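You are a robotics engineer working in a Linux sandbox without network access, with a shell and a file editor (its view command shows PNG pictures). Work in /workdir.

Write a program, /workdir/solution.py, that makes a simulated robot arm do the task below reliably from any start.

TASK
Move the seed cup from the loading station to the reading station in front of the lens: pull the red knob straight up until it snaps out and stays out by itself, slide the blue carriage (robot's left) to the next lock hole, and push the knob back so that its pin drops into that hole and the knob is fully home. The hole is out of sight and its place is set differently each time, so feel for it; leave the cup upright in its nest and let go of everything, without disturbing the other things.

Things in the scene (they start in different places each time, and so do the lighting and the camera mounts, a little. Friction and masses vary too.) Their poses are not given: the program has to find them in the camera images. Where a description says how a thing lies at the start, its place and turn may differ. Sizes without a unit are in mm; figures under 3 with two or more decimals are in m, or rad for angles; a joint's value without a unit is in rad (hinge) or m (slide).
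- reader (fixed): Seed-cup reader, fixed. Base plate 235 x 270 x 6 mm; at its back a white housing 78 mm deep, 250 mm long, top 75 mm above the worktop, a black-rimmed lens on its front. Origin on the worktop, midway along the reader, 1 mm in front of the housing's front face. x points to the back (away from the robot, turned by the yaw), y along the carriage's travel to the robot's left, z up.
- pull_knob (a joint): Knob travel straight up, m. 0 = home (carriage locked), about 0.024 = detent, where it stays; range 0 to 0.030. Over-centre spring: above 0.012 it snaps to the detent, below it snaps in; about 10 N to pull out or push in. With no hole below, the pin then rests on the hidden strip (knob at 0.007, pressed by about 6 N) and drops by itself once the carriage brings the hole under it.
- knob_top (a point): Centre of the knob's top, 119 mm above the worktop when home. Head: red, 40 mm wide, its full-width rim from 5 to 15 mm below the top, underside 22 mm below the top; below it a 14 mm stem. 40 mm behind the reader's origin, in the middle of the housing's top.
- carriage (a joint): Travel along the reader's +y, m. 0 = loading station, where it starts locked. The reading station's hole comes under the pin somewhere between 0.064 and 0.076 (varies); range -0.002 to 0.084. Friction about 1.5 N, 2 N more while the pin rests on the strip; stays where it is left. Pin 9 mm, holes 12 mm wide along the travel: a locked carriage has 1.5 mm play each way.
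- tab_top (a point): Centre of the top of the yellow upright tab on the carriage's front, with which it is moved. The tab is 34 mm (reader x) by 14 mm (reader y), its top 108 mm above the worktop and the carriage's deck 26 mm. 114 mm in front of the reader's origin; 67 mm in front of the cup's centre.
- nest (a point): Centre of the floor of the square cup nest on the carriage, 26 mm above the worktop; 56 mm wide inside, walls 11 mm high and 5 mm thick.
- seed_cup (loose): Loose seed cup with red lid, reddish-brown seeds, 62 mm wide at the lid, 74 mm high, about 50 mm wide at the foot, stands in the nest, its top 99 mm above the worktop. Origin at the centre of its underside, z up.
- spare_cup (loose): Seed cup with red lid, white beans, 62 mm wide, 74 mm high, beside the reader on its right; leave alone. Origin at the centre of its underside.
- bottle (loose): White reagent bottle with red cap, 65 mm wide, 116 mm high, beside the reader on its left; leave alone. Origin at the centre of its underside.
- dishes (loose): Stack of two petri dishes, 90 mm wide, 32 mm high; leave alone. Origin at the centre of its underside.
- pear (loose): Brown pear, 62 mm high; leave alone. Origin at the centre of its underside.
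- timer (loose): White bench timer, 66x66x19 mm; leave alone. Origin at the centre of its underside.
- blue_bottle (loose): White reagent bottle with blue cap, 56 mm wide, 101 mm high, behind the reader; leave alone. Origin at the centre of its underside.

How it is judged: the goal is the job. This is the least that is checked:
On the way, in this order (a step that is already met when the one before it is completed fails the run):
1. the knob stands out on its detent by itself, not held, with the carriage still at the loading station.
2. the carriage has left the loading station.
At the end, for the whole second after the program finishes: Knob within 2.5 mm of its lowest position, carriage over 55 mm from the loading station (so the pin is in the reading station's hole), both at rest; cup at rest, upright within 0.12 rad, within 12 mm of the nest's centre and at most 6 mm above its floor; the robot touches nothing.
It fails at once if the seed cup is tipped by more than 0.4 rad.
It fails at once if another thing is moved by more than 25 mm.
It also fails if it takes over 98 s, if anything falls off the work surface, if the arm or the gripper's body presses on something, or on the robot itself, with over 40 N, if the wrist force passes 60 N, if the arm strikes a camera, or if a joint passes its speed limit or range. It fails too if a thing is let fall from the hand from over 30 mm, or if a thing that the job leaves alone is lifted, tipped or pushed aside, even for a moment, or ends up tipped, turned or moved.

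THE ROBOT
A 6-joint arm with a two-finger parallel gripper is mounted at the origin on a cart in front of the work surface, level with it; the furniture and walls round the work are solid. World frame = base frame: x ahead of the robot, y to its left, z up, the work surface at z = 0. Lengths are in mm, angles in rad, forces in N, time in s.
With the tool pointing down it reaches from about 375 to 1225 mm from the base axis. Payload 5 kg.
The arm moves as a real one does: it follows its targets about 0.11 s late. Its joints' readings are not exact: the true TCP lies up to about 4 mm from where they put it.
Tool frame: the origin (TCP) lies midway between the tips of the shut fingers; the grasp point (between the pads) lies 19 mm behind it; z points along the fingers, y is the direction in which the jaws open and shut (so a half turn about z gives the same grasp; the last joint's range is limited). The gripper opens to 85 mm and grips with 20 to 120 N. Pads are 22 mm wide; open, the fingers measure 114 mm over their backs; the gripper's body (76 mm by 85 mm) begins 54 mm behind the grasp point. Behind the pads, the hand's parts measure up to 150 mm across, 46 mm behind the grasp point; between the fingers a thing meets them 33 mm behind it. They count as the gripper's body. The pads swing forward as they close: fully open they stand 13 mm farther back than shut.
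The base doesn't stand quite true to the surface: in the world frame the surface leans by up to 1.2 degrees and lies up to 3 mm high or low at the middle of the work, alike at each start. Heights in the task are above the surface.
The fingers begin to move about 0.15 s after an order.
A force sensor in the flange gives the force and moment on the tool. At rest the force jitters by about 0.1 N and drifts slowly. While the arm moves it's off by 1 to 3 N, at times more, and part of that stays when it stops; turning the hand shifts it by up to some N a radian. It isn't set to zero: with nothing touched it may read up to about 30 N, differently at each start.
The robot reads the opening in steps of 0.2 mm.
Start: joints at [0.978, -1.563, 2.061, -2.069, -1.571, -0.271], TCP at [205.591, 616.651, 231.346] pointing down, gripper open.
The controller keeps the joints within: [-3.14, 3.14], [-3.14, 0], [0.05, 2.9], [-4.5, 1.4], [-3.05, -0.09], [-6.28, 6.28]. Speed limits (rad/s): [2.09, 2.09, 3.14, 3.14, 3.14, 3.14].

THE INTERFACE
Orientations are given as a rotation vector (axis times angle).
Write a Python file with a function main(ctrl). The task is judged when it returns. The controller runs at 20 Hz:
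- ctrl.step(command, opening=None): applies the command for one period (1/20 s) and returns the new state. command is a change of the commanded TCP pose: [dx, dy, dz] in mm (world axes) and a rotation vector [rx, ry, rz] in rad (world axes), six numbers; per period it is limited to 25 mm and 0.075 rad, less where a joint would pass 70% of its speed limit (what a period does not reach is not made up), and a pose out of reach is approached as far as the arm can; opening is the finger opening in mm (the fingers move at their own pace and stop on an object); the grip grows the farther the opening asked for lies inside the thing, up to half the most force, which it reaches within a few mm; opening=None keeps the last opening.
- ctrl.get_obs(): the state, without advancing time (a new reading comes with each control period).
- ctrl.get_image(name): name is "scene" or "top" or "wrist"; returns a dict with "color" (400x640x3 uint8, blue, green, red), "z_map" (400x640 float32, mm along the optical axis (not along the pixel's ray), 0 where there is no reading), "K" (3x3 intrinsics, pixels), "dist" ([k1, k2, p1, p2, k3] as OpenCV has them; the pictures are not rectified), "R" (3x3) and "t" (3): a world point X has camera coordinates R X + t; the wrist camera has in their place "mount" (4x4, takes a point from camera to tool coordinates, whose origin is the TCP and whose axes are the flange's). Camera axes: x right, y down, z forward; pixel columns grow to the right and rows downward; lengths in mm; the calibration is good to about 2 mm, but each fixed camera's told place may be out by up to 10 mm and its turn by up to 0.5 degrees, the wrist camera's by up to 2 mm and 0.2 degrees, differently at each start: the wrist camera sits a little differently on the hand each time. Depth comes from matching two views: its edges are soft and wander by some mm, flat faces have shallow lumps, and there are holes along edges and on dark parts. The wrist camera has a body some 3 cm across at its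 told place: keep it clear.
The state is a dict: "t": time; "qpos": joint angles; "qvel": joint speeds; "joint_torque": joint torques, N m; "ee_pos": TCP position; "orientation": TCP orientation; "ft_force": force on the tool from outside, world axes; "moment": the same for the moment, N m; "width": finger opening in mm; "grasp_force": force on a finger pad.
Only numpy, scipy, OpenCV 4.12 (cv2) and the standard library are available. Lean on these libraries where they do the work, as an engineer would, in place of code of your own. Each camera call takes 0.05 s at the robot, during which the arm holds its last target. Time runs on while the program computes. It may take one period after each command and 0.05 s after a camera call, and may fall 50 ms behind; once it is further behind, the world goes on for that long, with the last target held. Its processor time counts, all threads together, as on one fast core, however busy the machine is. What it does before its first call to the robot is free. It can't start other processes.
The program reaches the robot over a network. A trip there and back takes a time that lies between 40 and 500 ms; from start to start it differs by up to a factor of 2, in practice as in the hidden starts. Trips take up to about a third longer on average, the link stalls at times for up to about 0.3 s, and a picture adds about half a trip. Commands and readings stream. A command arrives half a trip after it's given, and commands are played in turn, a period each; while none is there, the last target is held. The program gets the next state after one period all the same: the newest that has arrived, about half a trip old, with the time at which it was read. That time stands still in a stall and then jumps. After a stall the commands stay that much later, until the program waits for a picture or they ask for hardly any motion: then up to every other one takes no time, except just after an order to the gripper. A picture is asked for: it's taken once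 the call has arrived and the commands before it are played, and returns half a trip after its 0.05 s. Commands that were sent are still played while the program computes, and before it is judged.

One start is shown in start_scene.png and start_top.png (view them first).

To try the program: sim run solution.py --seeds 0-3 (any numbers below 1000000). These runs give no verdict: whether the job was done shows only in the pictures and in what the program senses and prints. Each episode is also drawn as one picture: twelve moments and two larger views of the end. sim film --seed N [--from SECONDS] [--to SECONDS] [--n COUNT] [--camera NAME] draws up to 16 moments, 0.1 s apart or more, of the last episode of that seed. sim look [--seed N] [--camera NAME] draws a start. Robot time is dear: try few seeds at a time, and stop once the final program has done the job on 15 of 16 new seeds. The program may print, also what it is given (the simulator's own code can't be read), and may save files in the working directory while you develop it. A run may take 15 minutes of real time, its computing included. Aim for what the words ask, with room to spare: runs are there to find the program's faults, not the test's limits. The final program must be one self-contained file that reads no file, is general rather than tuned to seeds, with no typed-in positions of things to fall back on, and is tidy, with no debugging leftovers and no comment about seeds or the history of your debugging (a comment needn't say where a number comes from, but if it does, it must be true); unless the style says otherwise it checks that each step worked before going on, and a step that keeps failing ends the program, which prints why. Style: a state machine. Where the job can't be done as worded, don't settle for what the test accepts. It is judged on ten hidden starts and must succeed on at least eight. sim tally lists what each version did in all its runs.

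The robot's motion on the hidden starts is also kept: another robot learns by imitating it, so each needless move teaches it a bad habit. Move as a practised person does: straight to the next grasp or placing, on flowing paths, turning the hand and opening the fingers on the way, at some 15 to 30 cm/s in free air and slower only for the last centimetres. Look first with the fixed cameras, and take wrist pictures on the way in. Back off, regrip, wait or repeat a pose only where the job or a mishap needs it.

View /workdir/start_scene.png

View /workdir/start_top.png

```bash
cd /workdir; ls -la; sim --help; nproc; python3 -V
```

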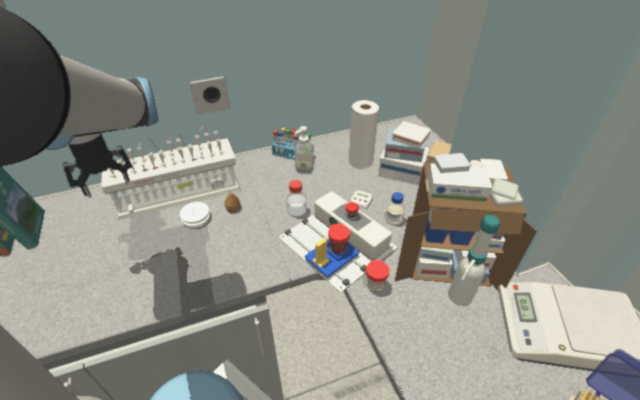

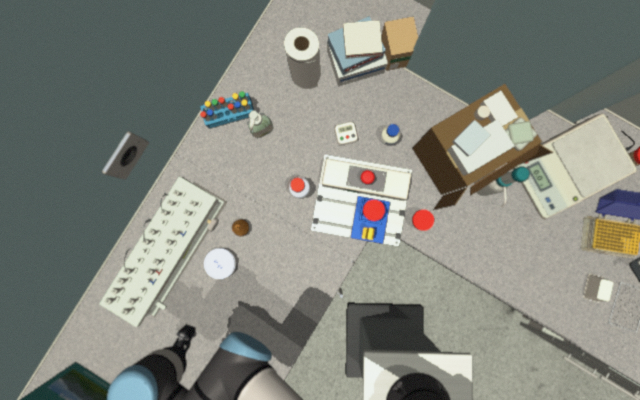

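```text
total 692
drwxr-xr-x  3 agent agent   4096 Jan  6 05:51 .
drwxr-xr-x 23 root  root    4096 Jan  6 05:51 ..
drwxr-xr-x  2 agent agent   4096 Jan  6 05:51 pics
-rw-r--r--  1 agent agent 288861 Jan  1  1970 start_scene.png
-rw-r--r--  1 agent agent 403618 Jan  1  1970 start_top.png
usage: sim [-h] {run,look,film,tally} ...

positional arguments:
  {run,look,film,tally}

options:
  -h, --help            show this help message and exit
4
Python 3.13.15
```

```bash
cd /workdir; for c in run look film tally; do sim $c --help; done; ls pics
cat > grab.py <<'E'
import numpy as np, pickle, time
def main(ctrl):
    o=ctrl.get_obs(); print(o)
    d={'obs':o}
    for n in ('top','scene','wrist'):
        d[n]=ctrl.get_image(n); print(n, ctrl.get_obs()['t'], {k:v for k,v in d[n].items() if k not in('color','z_map')})
    for i in range(5): print(ctrl.step([0]*6)['t'])
    pickle.dump(d,open('data/g_%d.pkl'%int(abs(o['ft_force'][0])*1e5),'wb'))
E
mkdir -p data; sim run grab.py --seeds 0-5; ls data pics
```

```text
usage: sim run [-h] [--seeds SEEDS] [--film] program

positional arguments:
  program

options:
  -h, --help     show this help message and exit
  --seeds SEEDS
  --film
usage: sim look [-h] [--seed SEED] [--camera CAMERA]

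options:
  -h, --help       show this help message and exit
  --seed SEED
  --camera CAMERA
usage: sim film [-h] [--seed SEED] [--from START] [--to STOP] [--n N]
                [--camera CAMERA]

options:
  -h, --help       show this help message and exit
  --seed SEED
  --from START
  --to STOP
  --n N
  --camera CAMERA
usage: sim tally [-h] [program]

positional arguments:
  program

options:
  -h, --help  show this help message and exit
seed 0: ran (2.54 s)
  peaks (forces smoothed over 0.04 s; joint_speed as a share of its limit): {'wrist_N': 0.03, 'joint_speed': 0.0}
  printed:
    {'t': 0.0, 'qpos': array([ 0.97799798, -1.56330084,  2.06120359, -2.06879921, -1.57079954,
           -0.2710052 ]), 'qvel': array([ 1.69323382e-03, -1.27005662e-03, -2.93188333e-03, -2.08099082e-03,
           -2.37275921e-03,  2.50968678e-05]), 'joint_torque': array([-2.37024801e-01, -4.16200869e+01, -4.15263471e+01, -4.14556598e+00,
           -1.10373298e-03,  9.01710847e-03]), 'ee_pos': array([205.59039641, 616.64855007, 231.3443475 ]), 'orientation': array([-2.54860593e+00, -1.83684875e+00, -1.49309166e-04]), 'ft_force': array([  6.55478923,  12.33183172, -20.63881891]), 'moment': array([ 0.30917154, -0.3912597 , -0.13498219]), 'grasp_force': 0.0, 'width': 85.47}
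    top 0.2083 {'K': array([[463.0309616 ,   0.        , 320.47854553],
           [  0.        , 463.0309616 , 195.31916507],
           [  0.        ,   0.        ,   1.        ]]), 'dist': array([-0.00599661,  0.        ,  0.        ,  0.        ,  0.        ]), 'R': array([[-1.51539267e-04, -9.99979207e-01,  6.44686336e-03],
           [-9.96758303e-01, -3.67631717e-04, -8.04534029e-02],
           [ 8.04541001e-02, -6.43815643e-03, -9.96737522e-01]]), 't': array([ 297.5758245 ,  618.31733572, 1363.97816134])}
    scene 0.5167 {'K': array([[388.82389769,   0.        , 314.25036013],
           [  0.        , 388.82389769, 202.79426094],
           [  0.        ,   0.        ,   1.        ]]), 'dist': array([-0.02453098,  0.        ,  0.        ,  0.        ,  0.        ]), 'R': array([[ 0.64534511, -0.76339275, -0.0275898 ],
           [-0.52316044, -0.41536654, -0.74415979],
           [ 0.55662631,  0.49467377, -0.66743165]]), 't': array([-170.33456401,  487.44739088,  761.20954619])}
    wrist 0.8167 {'K': array([[281.02580204,   0.        , 315.04695913],
           [  0.        , 281.02580204, 195.87129488],
           [  0.        ,   0.        ,   1.        ]]), 'dist': array([-0.01663293,  0.        ,  0.        ,  0.        ,  0.        ]), 'mount': array([[ 2.17762474e-04, -9.52230316e-01, -3.05380711e-01,
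             7.90262055e+01],
           [ 9.99999963e-01,  2.56798201e-04, -8.76563764e-05,
            -2.16332566e+01],
           [ 1.61890276e-04, -3.05380681e-01,  9.52230336e-01,
            -1.43124666e+02],
           [ 0.00000000e+00,  0.00000000e+00,  0.00000000e+00,
             1.00000000e+00]])}
    0.8667
    0.9167
    0.9667
    1.0167
    1.0667
seed 1: ran (2.31 s)
  peaks (forces smoothed over 0.04 s; joint_speed as a share of its limit): {'wrist_N': 0.03, 'joint_speed': 0.0}
  printed:
    {'t': 0.0, 'qpos': array([ 0.9780004 , -1.56329862,  2.06120021, -2.06880162, -1.57079886,
           -0.2709988 ]), 'qvel': array([-0.0009003 ,  0.0005582 , -0.00237873, -0.00067617,  0.00484423,
            0.00329754]), 'joint_torque': array([-2.32103360e-01, -4.16498469e+01, -4.15151147e+01, -4.14219564e+00,
            2.39748372e-02,  2.10732940e-02]), 'ee_pos': array([205.59025325, 616.65140304, 231.3453451 ]), 'orientation': array([-2.54860806e+00, -1.83684259e+00, -1.54188604e-04]), 'ft_force': array([  1.76279407, -11.94628676,  -5.32712473]), 'moment': array([-0.12884594,  0.04546274, -0.1357432 ]), 'grasp_force': 0.0, 'width': 85.47}
    top 0.175 {'K': array([[463.0309616 ,   0.        , 320.47854553],
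           [  0.        , 463.0309616 , 195.31916507],
           [  0.        ,   0.        ,   1.        ]]), 'dist': array([-0.00599661,  0.        ,  0.        ,  0.        ,  0.        ]), 'R': array([[-0.01911704, -0.99978578,  0.00793345],
           [-0.99823347,  0.0186397 , -0.05641358],
           [ 0.05625362, -0.0089979 , -0.99837597]]), 't': array([ 295.77584948,  573.95355401, 1371.96119097])}
    scene 0.4 {'K': array([[388.82389769,   0.        , 314.25036013],
           [  0.        , 388.82389769, 202.79426094],
           [  0.        ,   0.        ,   1.        ]]), 'dist': array([-0.02453098,  0.        ,  0.        ,  0.        ,  0.        ]), 'R': array([[ 0.6555885 , -0.75511172, -0.00316358],
           [-0.50029884, -0.43121413, -0.7508365 ],
           [ 0.56560126,  0.4938225 , -0.66048054]]), 't': array([-185.34625697,  506.13073138,  734.79837218])}
    wrist 0.6333 {'K': array([[281.02580204,   0.        , 315.04695913],
           [  0.        , 281.02580204, 195.87129488],
           [  0.        ,   0.        ,   1.        ]]), 'dist': array([-0.01663293,  0.        ,  0.        ,  0.        ,  0.        ]), 'mount': array([[ 2.17762474e-04, -9.52230316e-01, -3.05380711e-01,
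             7.90261797e+01],
           [ 9.99999963e-01,  2.56798201e-04, -8.76563764e-05,
            -2.16321062e+01],
           [ 1.61890276e-04, -3.05380681e-01,  9.52230336e-01,
            -1.43126186e+02],
           [ 0.00000000e+00,  0.00000000e+00,  0.00000000e+00,
             1.00000000e+00]])}
    0.6833
    0.7333
    0.7833
    0.8333
    0.8833
seed 2: ran (2.48 s)
  peaks (forces smoothed over 0.04 s; joint_speed as a share of its limit): {'wrist_N': 0.03, 'joint_speed': 0.0}
  printed:
    {'t': 0.0, 'qpos': array([ 0.97800365, -1.56329854,  2.06120177, -2.06879943, -1.57080149,
           -0.27099686]), 'qvel': array([-0.00136799, -0.0017834 ,  0.0032089 ,  0.00083309,  0.00302696,
           -0.00273264]), 'joint_torque': array([-2.36943272e-01, -4.16698518e+01, -4.15272340e+01, -4.14601841e+00,
            9.55554069e-04, -1.64086200e-02]), 'ee_pos': array([205.58803881, 616.65039909, 231.34406444]), 'orientation': array([-2.54860993e+00, -1.83684648e+00, -1.49990397e-04]), 'ft_force': array([ -0.49246701,  -4.39607182, -17.76223846]), 'moment': array([ 0.14568541,  0.24602414, -0.0640962 ]), 'grasp_force': 0.0, 'width': 85.47}
    top 0.2083 {'K': array([[463.0309616 ,   0.        , 320.47854553],
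           [  0.        , 463.0309616 , 195.31916507],
           [  0.        ,   0.        ,   1.        ]]), 'dist': array([-0.00599661,  0.        ,  0.        ,  0.        ,  0.        ]), 'R': array([[-0.03001432, -0.99954879, -0.00116296],
           [-0.9963769 ,  0.03001166, -0.07957626],
           [ 0.07957526, -0.00122968, -0.9968281 ]]), 't': array([ 304.37561806,  594.96251489, 1389.90504751])}
    scene 0.4917 {'K': array([[388.82389769,   0.        , 314.25036013],
           [  0.        , 388.82389769, 202.79426094],
           [  0.        ,   0.        ,   1.        ]]), 'dist': array([-0.02453098,  0.        ,  0.        ,  0.        ,  0.        ]), 'R': array([[ 6.58898999e-01, -7.52231141e-01,  6.48040276e-04],
           [-5.01850684e-01, -4.40225604e-01, -7.44545035e-01],
           [ 5.60355245e-01,  4.90254758e-01, -6.67571922e-01]]), 't': array([-184.48176581,  483.24904932,  765.17840568])}
    wrist 0.7667 {'K': array([[281.02580204,   0.        , 315.04695913],
           [  0.        , 281.02580204, 195.87129488],
           [  0.        ,   0.        ,   1.        ]]), 'dist': array([-0.01663293,  0.        ,  0.        ,  0.        ,  0.        ]), 'mount': array([[ 2.17762474e-04, -9.52230316e-01, -3.05380711e-01,
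             7.90251183e+01],
           [ 9.99999963e-01,  2.56798201e-04, -8.76563764e-05,
            -2.16326749e+01],
           [ 1.61890276e-04, -3.05380681e-01,  9.52230336e-01,
            -1.43127085e+02],
           [ 0.00000000e+00,  0.00000000e+00,  0.00000000e+00,
             1.00000000e+00]])}
    0.8
    0.8667
    0.9167
    0.9583
    1.0167
seed 3: ran (2.36 s)
  peaks (forces smoothed over 0.04 s; joint_speed as a share of its limit): {'wrist_N': 0.03, 'joint_speed': 0.0}
  printed:
    {'t': 0.0, 'qpos': array([ 0.97800131, -1.56329897,  2.06119935, -2.06879971, -1.57079561,
           -0.27100008]), 'qvel': array([-1.98563756e-03,  1.77095432e-03,  1.23436566e-03,  1.57965979e-03,
            1.35376196e-05, -1.85189605e-03]), 'joint_torque': array([-2.55938034e-01, -4.17034621e+01, -4.15323469e+01, -4.12055712e+00,
            1.16649695e-02, -3.31537211e-03]), 'ee_pos': array([205.58886123, 616.65204535, 231.34587158]), 'orientation': array([-2.54860378e+00, -1.83684373e+00, -1.51395269e-04]), 'ft_force': array([5.8784561 , 0.11359919, 0.81702562]), 'moment': array([ 0.00274629, -0.0779357 , -0.0378946 ]), 'grasp_force': 0.0, 'width': 85.47}
    top 0.1833 {'K': array([[463.0309616 ,   0.        , 320.47854553],
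           [  0.        , 463.0309616 , 195.31916507],
           [  0.        ,   0.        ,   1.        ]]), 'dist': array([-0.00599661,  0.        ,  0.        ,  0.        ,  0.        ]), 'R': array([[-0.01233697, -0.999916  ,  0.00397414],
           [-0.99788296,  0.01205789, -0.06390772],
           [ 0.06385443, -0.00475415, -0.9979479 ]]), 't': array([ 288.43177453,  592.76604018, 1393.32802299])}
    scene 0.425 {'K': array([[388.82389769,   0.        , 314.25036013],
           [  0.        , 388.82389769, 202.79426094],
           [  0.        ,   0.        ,   1.        ]]), 'dist': array([-0.02453098,  0.        ,  0.        ,  0.        ,  0.        ]), 'R': array([[ 0.68541405, -0.72778744,  0.02308727],
           [-0.47168439, -0.46793022, -0.74736547],
           [ 0.55472643,  0.50136489, -0.66401192]]), 't': array([-193.32717673,  493.65887404,  755.65934197])}
    wrist 0.6667 {'K': array([[281.02580204,   0.        , 315.04695913],
           [  0.        , 281.02580204, 195.87129488],
           [  0.        ,   0.        ,   1.        ]]), 'dist': array([-0.01663293,  0.        ,  0.        ,  0.        ,  0.        ]), 'mount': array([[ 2.17762474e-04, -9.52230316e-01, -3.05380711e-01,
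             7.90255266e+01],
           [ 9.99999963e-01,  2.56798201e-04, -8.76563764e-05,
            -2.16332195e+01],
           [ 1.61890276e-04, -3.05380681e-01,  9.52230336e-01,
            -1.43125759e+02],
           [ 0.00000000e+00,  0.00000000e+00,  0.00000000e+00,
             1.00000000e+00]])}
    0.725
    0.7667
    0.8167
    0.8667
    0.9167
seed 4: ran (2.41 s)
  peaks (forces smoothed over 0.04 s; joint_speed as a share of its limit): {'wrist_N': 0.03, 'joint_speed': 0.0}
  printed:
    {'t': 0.0, 'qpos': array([ 0.97800097, -1.56329852,  2.06120109, -2.06879777, -1.57079836,
           -0.27100024]), 'qvel': array([-0.00059211,  0.00078518, -0.00024284, -0.00219417, -0.00097658,
            0.00091723]), 'joint_torque': array([-2.40901156e-01, -4.16874605e+01, -4.15324485e+01, -4.13701853e+00,
           -1.93406573e-02, -1.24798974e-02]), 'ee_pos': array([205.58888616, 616.65027423, 231.34427731]), 'orientation': array([-2.54860719e+00, -1.83684585e+00, -1.46811157e-04]), 'ft_force': array([-14.78578913,  -1.36149474,  -4.40071965]), 'moment': array([ 0.00798692,  0.46318245, -0.16088845]), 'grasp_force': 0.0, 'width': 85.47}
    top 0.1917 {'K': array([[463.0309616 ,   0.        , 320.47854553],
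           [  0.        , 463.0309616 , 195.31916507],
           [  0.        ,   0.        ,   1.        ]]), 'dist': array([-0.00599661,  0.        ,  0.        ,  0.        ,  0.        ]), 'R': array([[-0.03546585, -0.99931634,  0.01044186],
           [-0.9959549 ,  0.03447954, -0.08297591],
           [ 0.08255915, -0.01334243, -0.99649685]]), 't': array([ 298.08376179,  607.91304684, 1352.02062664])}
    scene 0.45 {'K': array([[388.82389769,   0.        , 314.25036013],
           [  0.        , 388.82389769, 202.79426094],
           [  0.        ,   0.        ,   1.        ]]), 'dist': array([-0.02453098,  0.        ,  0.        ,  0.        ,  0.        ]), 'R': array([[ 0.65381762, -0.75664559,  0.00315691],
           [-0.51633163, -0.44920435, -0.72912077],
           [ 0.55310412,  0.47508199, -0.68437777]]), 't': array([-182.64552759,  499.0031873 ,  767.96799417])}
    wrist 0.7083 {'K': array([[281.02580204,   0.        , 315.04695913],
           [  0.        , 281.02580204, 195.87129488],
           [  0.        ,   0.        ,   1.        ]]), 'dist': array([-0.01663293,  0.        ,  0.        ,  0.        ,  0.        ]), 'mount': array([[ 2.17762474e-04, -9.52230316e-01, -3.05380711e-01,
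             7.90267075e+01],
           [ 9.99999963e-01,  2.56798201e-04, -8.76563764e-05,
            -2.16313555e+01],
           [ 1.61890276e-04, -3.05380681e-01,  9.52230336e-01,
            -1.43126337e+02],
           [ 0.00000000e+00,  0.00000000e+00,  0.00000000e+00,
             1.00000000e+00]])}
    0.7583
    0.8083
    0.8583
    0.9083
    0.9583
seed 5: ran (2.33 s)
  peaks (forces smoothed over 0.04 s; joint_speed as a share of its limit): {'wrist_N': 0.03, 'joint_speed': 0.0}
  printed:
    {'t': 0.0, 'qpos': array([ 0.97800149, -1.56330108,  2.06120046, -2.0688034 , -1.5707979 ,
           -0.27100328]), 'qvel': array([ 8.36895006e-04,  3.85522277e-03, -1.00452576e-03, -3.86749822e-03,
            1.91033524e-03, -3.38714862e-05]), 'joint_torque': array([-2.38656317e-01, -4.17290553e+01, -4.15551799e+01, -4.12655832e+00,
           -2.54318152e-02,  1.05050142e-02]), 'ee_pos': array([205.58949089, 616.65199538, 231.34694959]), 'orientation': array([-2.54860109e+00, -1.83684835e+00, -1.59558744e-04]), 'ft_force': array([  2.71107514, -14.46436671,  -2.86830799]), 'moment': array([-0.85893653, -0.28075389,  0.59776993]), 'grasp_force': 0.0, 'width': 85.47}
    top 0.175 {'K': array([[463.0309616 ,   0.        , 320.47854553],
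           [  0.        , 463.0309616 , 195.31916507],
           [  0.        ,   0.        ,   1.        ]]), 'dist': array([-0.00599661,  0.        ,  0.        ,  0.        ,  0.        ]), 'R': array([[-0.02251162, -0.99972006,  0.00728159],
           [-0.99574291,  0.02176969, -0.08956637],
           [ 0.08938278, -0.00926688, -0.99595424]]), 't': array([ 294.92278428,  599.4722632 , 1379.94347085])}
    scene 0.4167 {'K': array([[388.82389769,   0.        , 314.25036013],
           [  0.        , 388.82389769, 202.79426094],
           [  0.        ,   0.        ,   1.        ]]), 'dist': array([-0.02453098,  0.        ,  0.        ,  0.        ,  0.        ]), 'R': array([[ 0.64155141, -0.76702934, -0.00881912],
           [-0.50401464, -0.41284051, -0.75863822],
           [ 0.57825689,  0.49115039, -0.65145243]]), 't': array([-170.42413889,  518.33525098,  727.26589419])}
    wrist 0.65 {'K': array([[281.02580204,   0.        , 315.04695913],
           [  0.        , 281.02580204, 195.87129488],
           [  0.        ,   0.        ,   1.        ]]), 'dist': array([-0.01663293,  0.        ,  0.        ,  0.        ,  0.        ]), 'mount': array([[ 2.17762474e-04, -9.52230316e-01, -3.05380711e-01,
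             7.90250143e+01],
           [ 9.99999963e-01,  2.56798201e-04, -8.76563764e-05,
            -2.16335025e+01],
           [ 1.61890276e-04, -3.05380681e-01,  9.52230336e-01,
            -1.43126182e+02],
           [ 0.00000000e+00,  0.00000000e+00,  0.00000000e+00,
             1.00000000e+00]])}
    0.7083
    0.7583
    0.8083
    0.85
    0.9083
seed 0 drawn, picture: /workdir/pics/film_6_0.png
seed 1 drawn, picture: /workdir/pics/film_6_1.png
seed 2 drawn, picture: /workdir/pics/film_6_2.png
seed 3 drawn, picture: /workdir/pics/film_6_3.png
seed 4 drawn, picture: /workdir/pics/film_6_4.png
seed 5 drawn, picture: /workdir/pics/film_6_5.png
6 run
data:
g_1478578.pkl
g_176279.pkl
g_271107.pkl
g_49246.pkl
g_587845.pkl
g_655478.pkl

pics:
film_6_0.png
film_6_1.png
film_6_2.png
film_6_3.png
film_6_4.png
film_6_5.png
```

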